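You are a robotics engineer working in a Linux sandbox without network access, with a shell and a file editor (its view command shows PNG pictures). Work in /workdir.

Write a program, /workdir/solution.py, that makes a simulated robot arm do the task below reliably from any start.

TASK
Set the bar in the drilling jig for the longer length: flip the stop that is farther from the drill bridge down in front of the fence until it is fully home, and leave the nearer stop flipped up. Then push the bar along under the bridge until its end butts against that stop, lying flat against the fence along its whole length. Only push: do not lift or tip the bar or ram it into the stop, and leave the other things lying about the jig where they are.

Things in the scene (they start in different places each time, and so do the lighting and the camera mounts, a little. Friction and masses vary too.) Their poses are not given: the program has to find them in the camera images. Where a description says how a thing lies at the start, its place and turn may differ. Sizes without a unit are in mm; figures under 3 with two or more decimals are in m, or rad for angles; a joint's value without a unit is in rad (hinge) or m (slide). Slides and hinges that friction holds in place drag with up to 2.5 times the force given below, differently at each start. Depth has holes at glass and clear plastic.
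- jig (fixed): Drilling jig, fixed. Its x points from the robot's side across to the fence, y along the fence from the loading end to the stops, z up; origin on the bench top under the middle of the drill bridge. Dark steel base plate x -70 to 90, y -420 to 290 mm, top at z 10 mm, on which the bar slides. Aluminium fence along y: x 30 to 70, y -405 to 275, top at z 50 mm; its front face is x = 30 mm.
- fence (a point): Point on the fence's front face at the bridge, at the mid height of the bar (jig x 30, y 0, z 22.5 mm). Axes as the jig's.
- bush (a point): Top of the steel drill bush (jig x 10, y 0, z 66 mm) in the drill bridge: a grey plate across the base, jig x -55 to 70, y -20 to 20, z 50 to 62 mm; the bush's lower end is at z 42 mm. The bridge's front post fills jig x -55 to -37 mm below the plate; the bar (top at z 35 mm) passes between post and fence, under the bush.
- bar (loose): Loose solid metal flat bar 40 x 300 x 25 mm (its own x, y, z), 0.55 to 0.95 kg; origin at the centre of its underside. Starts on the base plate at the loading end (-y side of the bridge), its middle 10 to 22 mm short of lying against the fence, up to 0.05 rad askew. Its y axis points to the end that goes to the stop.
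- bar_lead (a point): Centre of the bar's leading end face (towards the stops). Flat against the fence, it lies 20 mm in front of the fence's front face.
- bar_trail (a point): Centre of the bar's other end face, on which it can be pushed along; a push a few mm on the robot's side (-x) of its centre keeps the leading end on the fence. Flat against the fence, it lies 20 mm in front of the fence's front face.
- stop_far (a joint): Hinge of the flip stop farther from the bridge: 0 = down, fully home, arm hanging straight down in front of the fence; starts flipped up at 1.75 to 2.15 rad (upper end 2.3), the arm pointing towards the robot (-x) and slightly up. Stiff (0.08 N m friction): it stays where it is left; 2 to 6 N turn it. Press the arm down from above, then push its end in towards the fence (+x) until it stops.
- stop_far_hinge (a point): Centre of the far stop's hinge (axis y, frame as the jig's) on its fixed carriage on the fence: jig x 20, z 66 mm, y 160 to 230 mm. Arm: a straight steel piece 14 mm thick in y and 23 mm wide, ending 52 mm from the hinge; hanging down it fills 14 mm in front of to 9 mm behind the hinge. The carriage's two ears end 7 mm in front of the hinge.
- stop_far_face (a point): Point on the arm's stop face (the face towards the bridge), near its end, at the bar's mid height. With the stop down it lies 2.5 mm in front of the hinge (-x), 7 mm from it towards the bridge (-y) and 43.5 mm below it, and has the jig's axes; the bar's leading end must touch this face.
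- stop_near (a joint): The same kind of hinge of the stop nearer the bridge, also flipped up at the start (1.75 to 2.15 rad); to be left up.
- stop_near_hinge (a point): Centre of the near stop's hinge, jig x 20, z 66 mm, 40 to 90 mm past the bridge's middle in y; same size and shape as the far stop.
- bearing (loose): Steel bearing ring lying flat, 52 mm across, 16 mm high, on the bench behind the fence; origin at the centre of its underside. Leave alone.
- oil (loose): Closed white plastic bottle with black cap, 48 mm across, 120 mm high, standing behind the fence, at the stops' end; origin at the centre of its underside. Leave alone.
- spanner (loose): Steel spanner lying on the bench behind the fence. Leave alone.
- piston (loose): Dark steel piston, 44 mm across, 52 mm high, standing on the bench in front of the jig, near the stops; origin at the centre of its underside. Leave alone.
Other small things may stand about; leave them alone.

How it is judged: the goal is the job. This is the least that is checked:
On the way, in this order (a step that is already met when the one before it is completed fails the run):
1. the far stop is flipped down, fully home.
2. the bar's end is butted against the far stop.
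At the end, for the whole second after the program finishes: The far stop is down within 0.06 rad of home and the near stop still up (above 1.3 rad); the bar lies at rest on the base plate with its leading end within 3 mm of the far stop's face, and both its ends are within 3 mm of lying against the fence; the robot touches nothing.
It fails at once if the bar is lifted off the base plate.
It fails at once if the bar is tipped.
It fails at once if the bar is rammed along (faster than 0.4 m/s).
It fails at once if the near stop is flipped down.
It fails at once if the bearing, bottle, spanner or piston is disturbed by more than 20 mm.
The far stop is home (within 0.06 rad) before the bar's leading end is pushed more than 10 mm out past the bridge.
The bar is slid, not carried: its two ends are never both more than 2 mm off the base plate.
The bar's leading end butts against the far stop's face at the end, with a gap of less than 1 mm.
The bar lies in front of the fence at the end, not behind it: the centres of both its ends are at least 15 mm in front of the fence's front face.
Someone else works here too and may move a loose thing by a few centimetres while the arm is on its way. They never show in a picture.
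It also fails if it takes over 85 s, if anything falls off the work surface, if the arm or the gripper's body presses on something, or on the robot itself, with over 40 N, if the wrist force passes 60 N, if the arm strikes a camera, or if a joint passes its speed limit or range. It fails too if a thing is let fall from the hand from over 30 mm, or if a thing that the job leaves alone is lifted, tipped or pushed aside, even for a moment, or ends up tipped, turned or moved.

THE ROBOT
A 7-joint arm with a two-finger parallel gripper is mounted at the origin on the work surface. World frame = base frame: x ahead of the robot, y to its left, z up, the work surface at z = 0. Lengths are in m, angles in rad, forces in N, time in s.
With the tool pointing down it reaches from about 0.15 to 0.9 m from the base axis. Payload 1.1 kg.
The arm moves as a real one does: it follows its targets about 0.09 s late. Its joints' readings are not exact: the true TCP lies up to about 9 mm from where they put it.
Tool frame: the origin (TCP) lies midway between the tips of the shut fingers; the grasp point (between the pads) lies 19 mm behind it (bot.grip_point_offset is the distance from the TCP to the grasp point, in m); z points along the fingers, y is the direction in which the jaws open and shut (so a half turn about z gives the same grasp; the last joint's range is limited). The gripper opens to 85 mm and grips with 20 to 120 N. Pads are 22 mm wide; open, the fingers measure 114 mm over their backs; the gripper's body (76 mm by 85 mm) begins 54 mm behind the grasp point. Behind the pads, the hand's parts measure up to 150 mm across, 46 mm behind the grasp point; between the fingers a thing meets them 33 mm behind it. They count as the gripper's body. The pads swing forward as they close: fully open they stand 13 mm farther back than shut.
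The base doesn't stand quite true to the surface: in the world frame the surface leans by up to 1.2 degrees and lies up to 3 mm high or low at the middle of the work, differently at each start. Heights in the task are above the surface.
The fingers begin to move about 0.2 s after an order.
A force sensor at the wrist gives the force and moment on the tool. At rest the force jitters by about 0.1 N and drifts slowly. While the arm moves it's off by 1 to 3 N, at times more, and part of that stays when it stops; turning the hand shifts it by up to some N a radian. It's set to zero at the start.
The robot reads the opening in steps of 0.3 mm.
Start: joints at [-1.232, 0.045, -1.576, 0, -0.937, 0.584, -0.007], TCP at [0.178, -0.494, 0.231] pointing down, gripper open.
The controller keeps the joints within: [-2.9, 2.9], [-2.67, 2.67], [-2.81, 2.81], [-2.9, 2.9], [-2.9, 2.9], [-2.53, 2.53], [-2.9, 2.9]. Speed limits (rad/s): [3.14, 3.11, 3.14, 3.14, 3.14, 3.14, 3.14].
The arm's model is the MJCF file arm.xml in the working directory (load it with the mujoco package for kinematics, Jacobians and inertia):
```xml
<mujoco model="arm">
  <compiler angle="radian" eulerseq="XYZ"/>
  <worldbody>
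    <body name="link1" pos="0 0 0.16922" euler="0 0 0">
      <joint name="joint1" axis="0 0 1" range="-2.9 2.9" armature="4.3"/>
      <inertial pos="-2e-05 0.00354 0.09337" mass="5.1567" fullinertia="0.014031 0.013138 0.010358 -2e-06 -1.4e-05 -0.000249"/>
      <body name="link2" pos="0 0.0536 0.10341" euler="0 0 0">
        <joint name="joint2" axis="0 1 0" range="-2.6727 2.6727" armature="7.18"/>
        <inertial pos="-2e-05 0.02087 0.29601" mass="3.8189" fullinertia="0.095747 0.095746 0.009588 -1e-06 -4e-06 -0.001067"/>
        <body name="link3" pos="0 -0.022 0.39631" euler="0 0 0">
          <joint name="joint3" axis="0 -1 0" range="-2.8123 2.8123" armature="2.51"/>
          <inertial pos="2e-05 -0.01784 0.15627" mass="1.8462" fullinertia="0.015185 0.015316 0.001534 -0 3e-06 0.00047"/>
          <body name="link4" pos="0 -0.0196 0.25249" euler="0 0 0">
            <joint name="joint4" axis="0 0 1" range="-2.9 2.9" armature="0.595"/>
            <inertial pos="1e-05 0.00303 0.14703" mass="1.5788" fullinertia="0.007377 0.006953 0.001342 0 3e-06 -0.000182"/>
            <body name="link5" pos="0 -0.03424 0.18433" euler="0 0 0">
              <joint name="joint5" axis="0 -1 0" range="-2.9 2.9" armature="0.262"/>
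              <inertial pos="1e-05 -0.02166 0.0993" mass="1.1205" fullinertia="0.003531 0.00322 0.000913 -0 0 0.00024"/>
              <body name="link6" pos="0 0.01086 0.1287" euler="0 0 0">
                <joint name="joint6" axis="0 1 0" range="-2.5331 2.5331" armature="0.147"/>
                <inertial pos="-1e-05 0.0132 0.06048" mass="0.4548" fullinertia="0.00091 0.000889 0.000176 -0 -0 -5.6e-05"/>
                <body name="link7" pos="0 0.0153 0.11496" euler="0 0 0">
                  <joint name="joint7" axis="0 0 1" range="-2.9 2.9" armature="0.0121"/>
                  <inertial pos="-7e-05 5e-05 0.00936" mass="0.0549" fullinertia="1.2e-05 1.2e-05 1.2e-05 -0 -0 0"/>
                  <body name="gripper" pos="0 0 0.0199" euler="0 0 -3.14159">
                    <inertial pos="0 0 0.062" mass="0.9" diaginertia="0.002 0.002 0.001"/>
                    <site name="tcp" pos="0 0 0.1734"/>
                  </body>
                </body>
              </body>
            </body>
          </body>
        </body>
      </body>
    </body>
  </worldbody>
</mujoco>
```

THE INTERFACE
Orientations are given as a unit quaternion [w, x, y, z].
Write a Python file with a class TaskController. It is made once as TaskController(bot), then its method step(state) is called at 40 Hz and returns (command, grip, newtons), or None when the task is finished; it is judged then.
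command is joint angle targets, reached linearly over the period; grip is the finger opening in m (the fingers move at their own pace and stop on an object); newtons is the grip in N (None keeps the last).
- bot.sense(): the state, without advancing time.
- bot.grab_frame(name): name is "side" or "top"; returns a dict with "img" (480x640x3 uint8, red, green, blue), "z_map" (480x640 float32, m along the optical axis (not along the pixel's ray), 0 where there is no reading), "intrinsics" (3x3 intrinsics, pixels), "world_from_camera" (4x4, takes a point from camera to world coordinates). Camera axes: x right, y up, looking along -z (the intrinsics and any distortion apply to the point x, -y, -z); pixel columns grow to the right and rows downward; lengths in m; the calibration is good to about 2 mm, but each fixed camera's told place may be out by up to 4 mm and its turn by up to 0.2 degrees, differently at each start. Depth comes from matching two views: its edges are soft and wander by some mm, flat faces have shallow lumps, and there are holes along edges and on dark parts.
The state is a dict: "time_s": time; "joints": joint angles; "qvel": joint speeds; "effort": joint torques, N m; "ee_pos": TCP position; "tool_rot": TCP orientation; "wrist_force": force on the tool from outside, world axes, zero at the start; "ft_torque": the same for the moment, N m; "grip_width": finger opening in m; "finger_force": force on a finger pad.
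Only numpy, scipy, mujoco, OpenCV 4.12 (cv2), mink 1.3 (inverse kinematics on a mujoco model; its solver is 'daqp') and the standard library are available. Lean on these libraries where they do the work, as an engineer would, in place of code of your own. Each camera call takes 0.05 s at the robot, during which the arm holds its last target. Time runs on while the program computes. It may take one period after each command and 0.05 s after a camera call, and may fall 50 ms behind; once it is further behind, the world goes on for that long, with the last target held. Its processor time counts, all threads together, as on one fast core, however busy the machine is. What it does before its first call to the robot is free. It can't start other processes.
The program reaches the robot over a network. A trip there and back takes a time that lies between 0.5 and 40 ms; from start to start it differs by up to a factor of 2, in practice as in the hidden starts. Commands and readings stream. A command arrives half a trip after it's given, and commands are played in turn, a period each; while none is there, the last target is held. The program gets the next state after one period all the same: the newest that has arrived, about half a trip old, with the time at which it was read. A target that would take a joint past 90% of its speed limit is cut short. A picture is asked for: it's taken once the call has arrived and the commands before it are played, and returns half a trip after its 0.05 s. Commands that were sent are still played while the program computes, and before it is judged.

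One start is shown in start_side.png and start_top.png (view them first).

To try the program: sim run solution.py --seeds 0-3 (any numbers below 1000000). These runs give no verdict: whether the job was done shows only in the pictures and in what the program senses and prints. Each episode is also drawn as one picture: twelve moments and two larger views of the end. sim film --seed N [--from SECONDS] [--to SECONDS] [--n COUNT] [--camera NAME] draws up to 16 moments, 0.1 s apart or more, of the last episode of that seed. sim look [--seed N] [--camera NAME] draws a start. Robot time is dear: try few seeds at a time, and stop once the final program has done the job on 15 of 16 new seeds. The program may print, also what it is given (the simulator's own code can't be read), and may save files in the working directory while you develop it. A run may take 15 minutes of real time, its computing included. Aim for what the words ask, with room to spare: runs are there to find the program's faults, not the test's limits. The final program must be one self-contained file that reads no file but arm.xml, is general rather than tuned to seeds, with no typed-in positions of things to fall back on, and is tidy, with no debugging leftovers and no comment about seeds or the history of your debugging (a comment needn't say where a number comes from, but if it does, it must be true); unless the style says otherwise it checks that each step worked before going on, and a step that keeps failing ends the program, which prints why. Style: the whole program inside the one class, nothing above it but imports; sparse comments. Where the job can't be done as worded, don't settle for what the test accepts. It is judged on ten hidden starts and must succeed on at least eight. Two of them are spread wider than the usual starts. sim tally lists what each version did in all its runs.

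View /workdir/start_side.png

View /workdir/start_top.png

```bash
cd /workdir; ls -la; sim --help; sim run --help; nproc; python -c "import matplotlib; print(matplotlib.__version__)"
```

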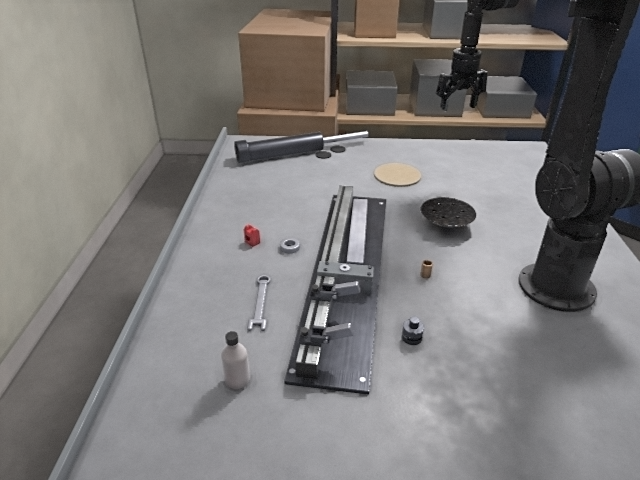

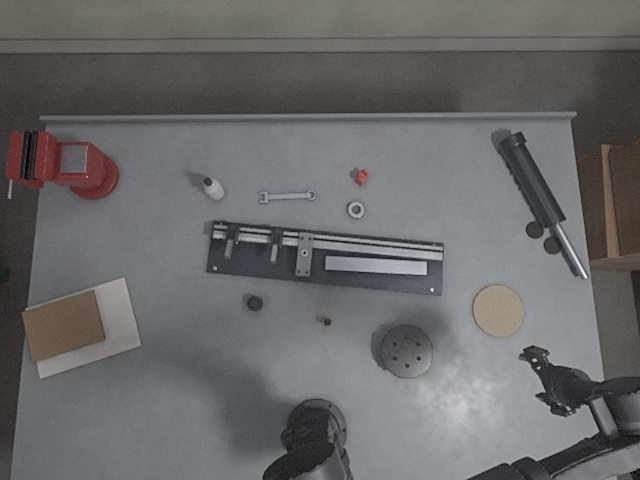

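```text
total 792
drwxr-xr-x  3 agent agent   4096 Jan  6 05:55 .
drwxr-xr-x 23 root  root    4096 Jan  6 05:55 ..
-rw-r--r--  1 agent agent   2405 Jan  1  1970 arm.xml
drwxr-xr-x  2 agent agent   4096 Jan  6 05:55 pics
-rw-r--r--  1 agent agent 383059 Jan  1  1970 start_side.png
-rw-r--r--  1 agent agent 408626 Jan  1  1970 start_top.png
usage: sim [-h] {run,look,film,tally} ...

positional arguments:
  {run,look,film,tally}

options:
  -h, --help            show this help message and exit
usage: sim run [-h] [--seeds SEEDS] [--film] program

positional arguments:
  program

options:
  -h, --help     show this help message and exit
  --seeds SEEDS
  --film
4
Traceback (most recent call last):
  File "<string>", line 1, in <module>
    import matplotlib; print(matplotlib.__version__)
    ^^^^^^^^^^^^^^^^^
ModuleNotFoundError: No module named 'matplotlib'
```

```bash
cd /workdir; mkdir -p data; cat > cap.py <<'E'
import numpy as np, pickle, time, os
class TaskController:
    def __init__(s, bot):
        s.bot=bot
    def step(s, st):
        fr=[]
        for i in range(4):
            fr.append({n:s.bot.grab_frame(n) for n in ('top','side')})
        k=len(os.listdir('data'))
        pickle.dump((fr,st),open(f'data/c{k}.pkl','wb'))
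        print(k,st,s.bot.sense()['time_s'],s.bot.grip_point_offset, [a for a in dir(s.bot) if a[0]!='_'])
        for n in ('top','side'): print(fr[0][n]['intrinsics'],fr[0][n]['world_from_camera'],fr[0][n].keys())
        return None
E
sim run cap.py --seeds 0-5; ls data pics; sim look --help; sim film --help
```

```text
seed 0: ran (1.89 s)
  peaks (forces smoothed over 0.04 s; joint_speed as a share of its limit): {'wrist_N': 0.02, 'joint_speed': 0.0}
  printed:
    1 {'time_s': 0.0, 'joints': array([-1.23249939e+00,  4.51932239e-02, -1.57653821e+00,  7.97663520e-05,
           -9.36938017e-01,  5.84402148e-01, -7.49671605e-03]), 'qvel': array([-2.05549379e-03, -9.85352957e-04, -2.02028928e-03, -9.52019612e-05,
            9.37902353e-04,  2.91924562e-03,  5.12942645e-04]), 'effort': array([-1.10710705e-01, -2.24726117e+01,  2.14976593e+01, -7.10275982e-01,
            1.62329275e+00, -4.07806465e-02,  1.02212399e-02]), 'ee_pos': array([ 0.17781601, -0.49350451,  0.23058909]), 'tool_rot': array([-4.62076554e-04,  8.18211147e-01, -5.74917360e-01, -5.78695877e-04]), 'wrist_force': array([0., 0., 0.]), 'ft_torque': array([-0.00167164, -0.00108128, -0.00251441]), 'finger_force': 0.0, 'grip_width': 0.085424} 0.5833 0.0187 ['Unreachable', 'grab_frame', 'grip_point_offset', 'sense']
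    [[397.18566238   0.         317.15622871]
     [  0.         397.18566238 243.04789596]
     [  0.           0.           1.        ]] [[-0.00587303  0.98218486 -0.18782545  0.32132496]
     [-0.99994042 -0.00749665 -0.00793508 -0.02159726]
     [-0.00920178  0.18776765  0.98217037  1.2051075 ]
     [ 0.          0.          0.          1.        ]] dict_keys(['img', 'z_map', 'intrinsics', 'world_from_camera'])
    [[504.42372588   0.         324.78204629]
     [  0.         504.42372588 244.67777709]
     [  0.           0.           1.        ]] [[-0.99905718  0.03697321 -0.02275369  0.51233614]
     [-0.04050702 -0.6053272   0.79494538  0.89834126]
     [ 0.01561826  0.79511758  0.60625416  0.77692624]
     [ 0.          0.          0.          1.        ]] dict_keys(['img', 'z_map', 'intrinsics', 'world_from_camera'])
seed 1: ran (1.95 s)
  peaks (forces smoothed over 0.04 s; joint_speed as a share of its limit): {'wrist_N': 0.02, 'joint_speed': 0.0}
  printed:
    0 {'time_s': 0.0, 'joints': array([-1.23250818e+00,  4.51989320e-02, -1.57654084e+00,  6.85011432e-05,
           -9.36935929e-01,  5.84405778e-01, -7.50089789e-03]), 'qvel': array([-1.68718337e-03,  1.51131551e-05,  1.73125308e-03,  1.59128624e-03,
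            1.82637692e-03,  1.62810258e-03,  9.72389511e-04]), 'effort': array([ 3.50672500e-01, -2.26403749e+01,  2.14705252e+01, -6.13670311e-01,
            1.60596954e+00, -2.25246748e-02,  1.00675737e-02]), 'ee_pos': array([ 0.17780675, -0.49350606,  0.230585  ]), 'tool_rot': array([-4.60374364e-04,  8.18209981e-01, -5.74919013e-01, -5.85985144e-04]), 'wrist_force': array([0., 0., 0.]), 'ft_torque': array([ 0.00248124, -0.00567697,  0.00167959]), 'finger_force': 0.0, 'grip_width': 0.085424} 0.6333 0.0187 ['Unreachable', 'grab_frame', 'grip_point_offset', 'sense']
    [[397.18566238   0.         317.15622871]
     [  0.         397.18566238 243.04789596]
     [  0.           0.           1.        ]] [[-0.01991519  0.98349567 -0.1798323   0.32620352]
     [-0.99979985 -0.01993342  0.0017059   0.00298128]
     [-0.00190693  0.17983028  0.9836958   1.22857254]
     [ 0.          0.          0.          1.        ]] dict_keys(['img', 'z_map', 'intrinsics', 'world_from_camera'])
    [[504.42372588   0.         324.78204629]
     [  0.         504.42372588 244.67777709]
     [  0.           0.           1.        ]] [[-0.99993546  0.00572823 -0.00981094  0.52446608]
     [-0.01127937 -0.60376029  0.79708613  0.92232387]
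     [-0.00135756  0.79714535  0.60378593  0.77741461]
     [ 0.          0.          0.          1.        ]] dict_keys(['img', 'z_map', 'intrinsics', 'world_from_camera'])
seed 2: ran (1.85 s)
  peaks (forces smoothed over 0.04 s; joint_speed as a share of its limit): {'wrist_N': 0.02, 'joint_speed': 0.0}
  printed:
    2 {'time_s': 0.0, 'joints': array([-1.23249170e+00,  4.51945241e-02, -1.57654017e+00,  8.19193988e-05,
           -9.36940407e-01,  5.84409768e-01, -7.49959238e-03]), 'qvel': array([ 1.08234318e-03,  7.18279131e-04,  1.98889624e-03, -1.60362810e-03,
           -6.55069978e-05,  4.09460451e-04,  2.65809477e-04]), 'effort': array([-2.19554711e-01, -2.24325086e+01,  2.14923059e+01, -7.30022001e-01,
            1.63225285e+00, -4.11011174e-02, -1.77639301e-03]), 'ee_pos': array([ 0.17781923, -0.49349883,  0.23058723]), 'tool_rot': array([-4.66806546e-04,  8.18214148e-01, -5.74913080e-01, -5.83474025e-04]), 'wrist_force': array([0., 0., 0.]), 'ft_torque': array([ 0.00062489,  0.0032601 , -0.00177558]), 'finger_force': 0.0, 'grip_width': 0.085424} 0.5417 0.0187 ['Unreachable', 'grab_frame', 'grip_point_offset', 'sense']
    [[397.18566238   0.         317.15622871]
     [  0.         397.18566238 243.04789596]
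     [  0.           0.           1.        ]] [[ 0.01461547  0.9808431  -0.19425034  0.31123296]
     [-0.99978652  0.01717303  0.01148877  0.00251316]
     [ 0.01460455  0.19404096  0.98088471  1.22704383]
     [ 0.          0.          0.          1.        ]] dict_keys(['img', 'z_map', 'intrinsics', 'world_from_camera'])
    [[504.42372588   0.         324.78204629]
     [  0.         504.42372588 244.67777709]
     [  0.           0.           1.        ]] [[-9.98772215e-01  3.05493315e-02 -3.89974421e-02  5.04473422e-01]
     [-4.95382833e-02 -6.18201759e-01  7.84456847e-01  9.12991058e-01]
     [-1.43655021e-04  7.85425569e-01  6.18956101e-01  8.11849855e-01]
     [ 0.00000000e+00  0.00000000e+00  0.00000000e+00  1.00000000e+00]] dict_keys(['img', 'z_map', 'intrinsics', 'world_from_camera'])
seed 3: ran (1.92 s)
  peaks (forces smoothed over 0.04 s; joint_speed as a share of its limit): {'wrist_N': 0.02, 'joint_speed': 0.0}
  printed:
    3 {'time_s': 0.0, 'joints': array([-1.23248800e+00,  4.52015569e-02, -1.57654214e+00,  8.72418269e-05,
           -9.36930609e-01,  5.84402793e-01, -7.49887538e-03]), 'qvel': array([ 2.65900078e-04,  1.14182252e-03,  1.85891555e-05, -1.14625828e-03,
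           -6.62875973e-04, -1.09001286e-03, -1.28857399e-04]), 'effort': array([-4.61574642e-01, -2.28014385e+01,  2.14329253e+01, -7.94633819e-01,
            1.57444646e+00, -1.01902634e-02,  1.24028125e-02]), 'ee_pos': array([ 0.1778248 , -0.49350222,  0.23058319]), 'tool_rot': array([-4.66709777e-04,  8.18214932e-01, -5.74911969e-01, -5.78766962e-04]), 'wrist_force': array([0., 0., 0.]), 'ft_torque': array([-0.00165138, -0.00229571, -0.00351054]), 'finger_force': 0.0, 'grip_width': 0.085424} 0.6167 0.0187 ['Unreachable', 'grab_frame', 'grip_point_offset', 'sense']
    [[397.18566238   0.         317.15622871]
     [  0.         397.18566238 243.04789596]
     [  0.           0.           1.        ]] [[ 0.02325318  0.98315255 -0.18130182  0.30447294]
     [-0.99964691  0.0205332  -0.01686523 -0.00443488]
     [-0.01285839  0.18162997  0.98328288  1.222989  ]
     [ 0.          0.          0.          1.        ]] dict_keys(['img', 'z_map', 'intrinsics', 'world_from_camera'])
    [[504.42372588   0.         324.78204629]
     [  0.         504.42372588 244.67777709]
     [  0.           0.           1.        ]] [[-0.99919895  0.012376   -0.03805643  0.47647468]
     [-0.03817106 -0.58033492  0.81348285  0.92446846]
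     [-0.01201782  0.81428386  0.58034245  0.76604232]
     [ 0.          0.          0.          1.        ]] dict_keys(['img', 'z_map', 'intrinsics', 'world_from_camera'])
seed 4: ran (1.89 s)
  peaks (forces smoothed over 0.04 s; joint_speed as a share of its limit): {'wrist_N': 0.02, 'joint_speed': 0.0}
  printed:
    4 {'time_s': 0.0, 'joints': array([-1.23250567e+00,  4.51986212e-02, -1.57654032e+00,  7.35194993e-05,
           -9.36933748e-01,  5.84403289e-01, -7.50346410e-03]), 'qvel': array([-0.00088702, -0.00098097, -0.00051247,  0.00029391,  0.00060597,
            0.00016455, -0.00023166]), 'effort': array([ 2.78939193e-01, -2.92572988e+01,  2.14385912e+01, -6.41065649e-01,
            1.57674592e+00, -5.23439427e-03, -4.44000718e-03]), 'ee_pos': array([ 0.17781057, -0.49350674,  0.23058553]), 'tool_rot': array([-4.60815853e-04,  8.18211368e-01, -5.74917043e-01, -5.82290521e-04]), 'wrist_force': array([0., 0., 0.]), 'ft_torque': array([ 0.00652054, -0.00468332,  0.00700231]), 'finger_force': 0.0, 'grip_width': 0.085424} 0.5833 0.0187 ['Unreachable', 'grab_frame', 'grip_point_offset', 'sense']
    [[397.18566238   0.         317.15622871]
     [  0.         397.18566238 243.04789596]
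     [  0.           0.           1.        ]] [[ 0.09612444  0.97787053 -0.18582069  0.32100982]
     [-0.99535004  0.09559474 -0.0118296  -0.00682734]
     [ 0.00619566  0.18609374  0.98251246  1.23498516]
     [ 0.          0.          0.          1.        ]] dict_keys(['img', 'z_map', 'intrinsics', 'world_from_camera'])
    [[504.42372588   0.         324.78204629]
     [  0.         504.42372588 244.67777709]
     [  0.           0.           1.        ]] [[-0.99980812  0.00729351  0.01818025  0.5366353 ]
     [ 0.01000072 -0.60797999  0.79388936  0.89781723]
     [ 0.01684347  0.79391885  0.60779039  0.79264743]
     [ 0.          0.          0.          1.        ]] dict_keys(['img', 'z_map', 'intrinsics', 'world_from_camera'])
seed 5: ran (1.91 s)
  peaks (forces smoothed over 0.04 s; joint_speed as a share of its limit): {'wrist_N': 0.06, 'joint_speed': 0.0}
  printed:
    5 {'time_s': 0.0, 'joints': array([-1.23249472e+00,  4.51899492e-02, -1.57652025e+00,  7.67770016e-05,
           -9.36939492e-01,  5.84405572e-01, -7.50407117e-03]), 'qvel': array([-0.00109958, -0.0017346 ,  0.00080642,  0.00012431,  0.00085906,
           -0.00283781, -0.00137388]), 'effort': array([-1.65000055e-01, -2.23170657e+01,  2.69748248e+01, -7.34157252e-01,
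            1.64312259e+00, -5.27173568e-02,  1.47212664e-02]), 'ee_pos': array([ 0.17781926, -0.49351007,  0.23059983]), 'tool_rot': array([-4.56116474e-04,  8.18214651e-01, -5.74912384e-01, -5.72914795e-04]), 'wrist_force': array([0., 0., 0.]), 'ft_torque': array([-0.00055106,  0.00147501,  0.00236446]), 'finger_force': 0.0, 'grip_width': 0.085424} 0.6 0.0187 ['Unreachable', 'grab_frame', 'grip_point_offset', 'sense']
    [[397.18566238   0.         317.15622871]
     [  0.         397.18566238 243.04789596]
     [  0.           0.           1.        ]] [[-1.46770489e-02  9.82943297e-01 -1.83322280e-01  3.15241626e-01]
     [-9.99892065e-01 -1.45501945e-02  2.03711517e-03 -6.76806375e-03]
     [-6.65006130e-04  1.83332392e-01  9.83050757e-01  1.21579490e+00]
     [ 0.00000000e+00  0.00000000e+00  0.00000000e+00  1.00000000e+00]] dict_keys(['img', 'z_map', 'intrinsics', 'world_from_camera'])
    [[504.42372588   0.         324.78204629]
     [  0.         504.42372588 244.67777709]
     [  0.           0.           1.        ]] [[-0.99957099 -0.00480394 -0.02889213  0.49600307]
     [-0.02007574 -0.60588922  0.79529568  0.90478047]
     [-0.02132598  0.79553452  0.60553285  0.79753054]
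     [ 0.          0.          0.          1.        ]] dict_keys(['img', 'z_map', 'intrinsics', 'world_from_camera'])
6 run
data:
c0.pkl
c1.pkl
c2.pkl
c3.pkl
c4.pkl
c5.pkl

pics:
usage: sim look [-h] [--seed SEED] [--camera CAMERA]

options:
  -h, --help       show this help message and exit
  --seed SEED
  --camera CAMERA
usage: sim film [-h] [--seed SEED] [--from START] [--to STOP] [--n N]
                [--camera CAMERA]

options:
  -h, --help       show this help message and exit
  --seed SEED
  --from START
  --to STOP
  --n N
  --camera CAMERA
```

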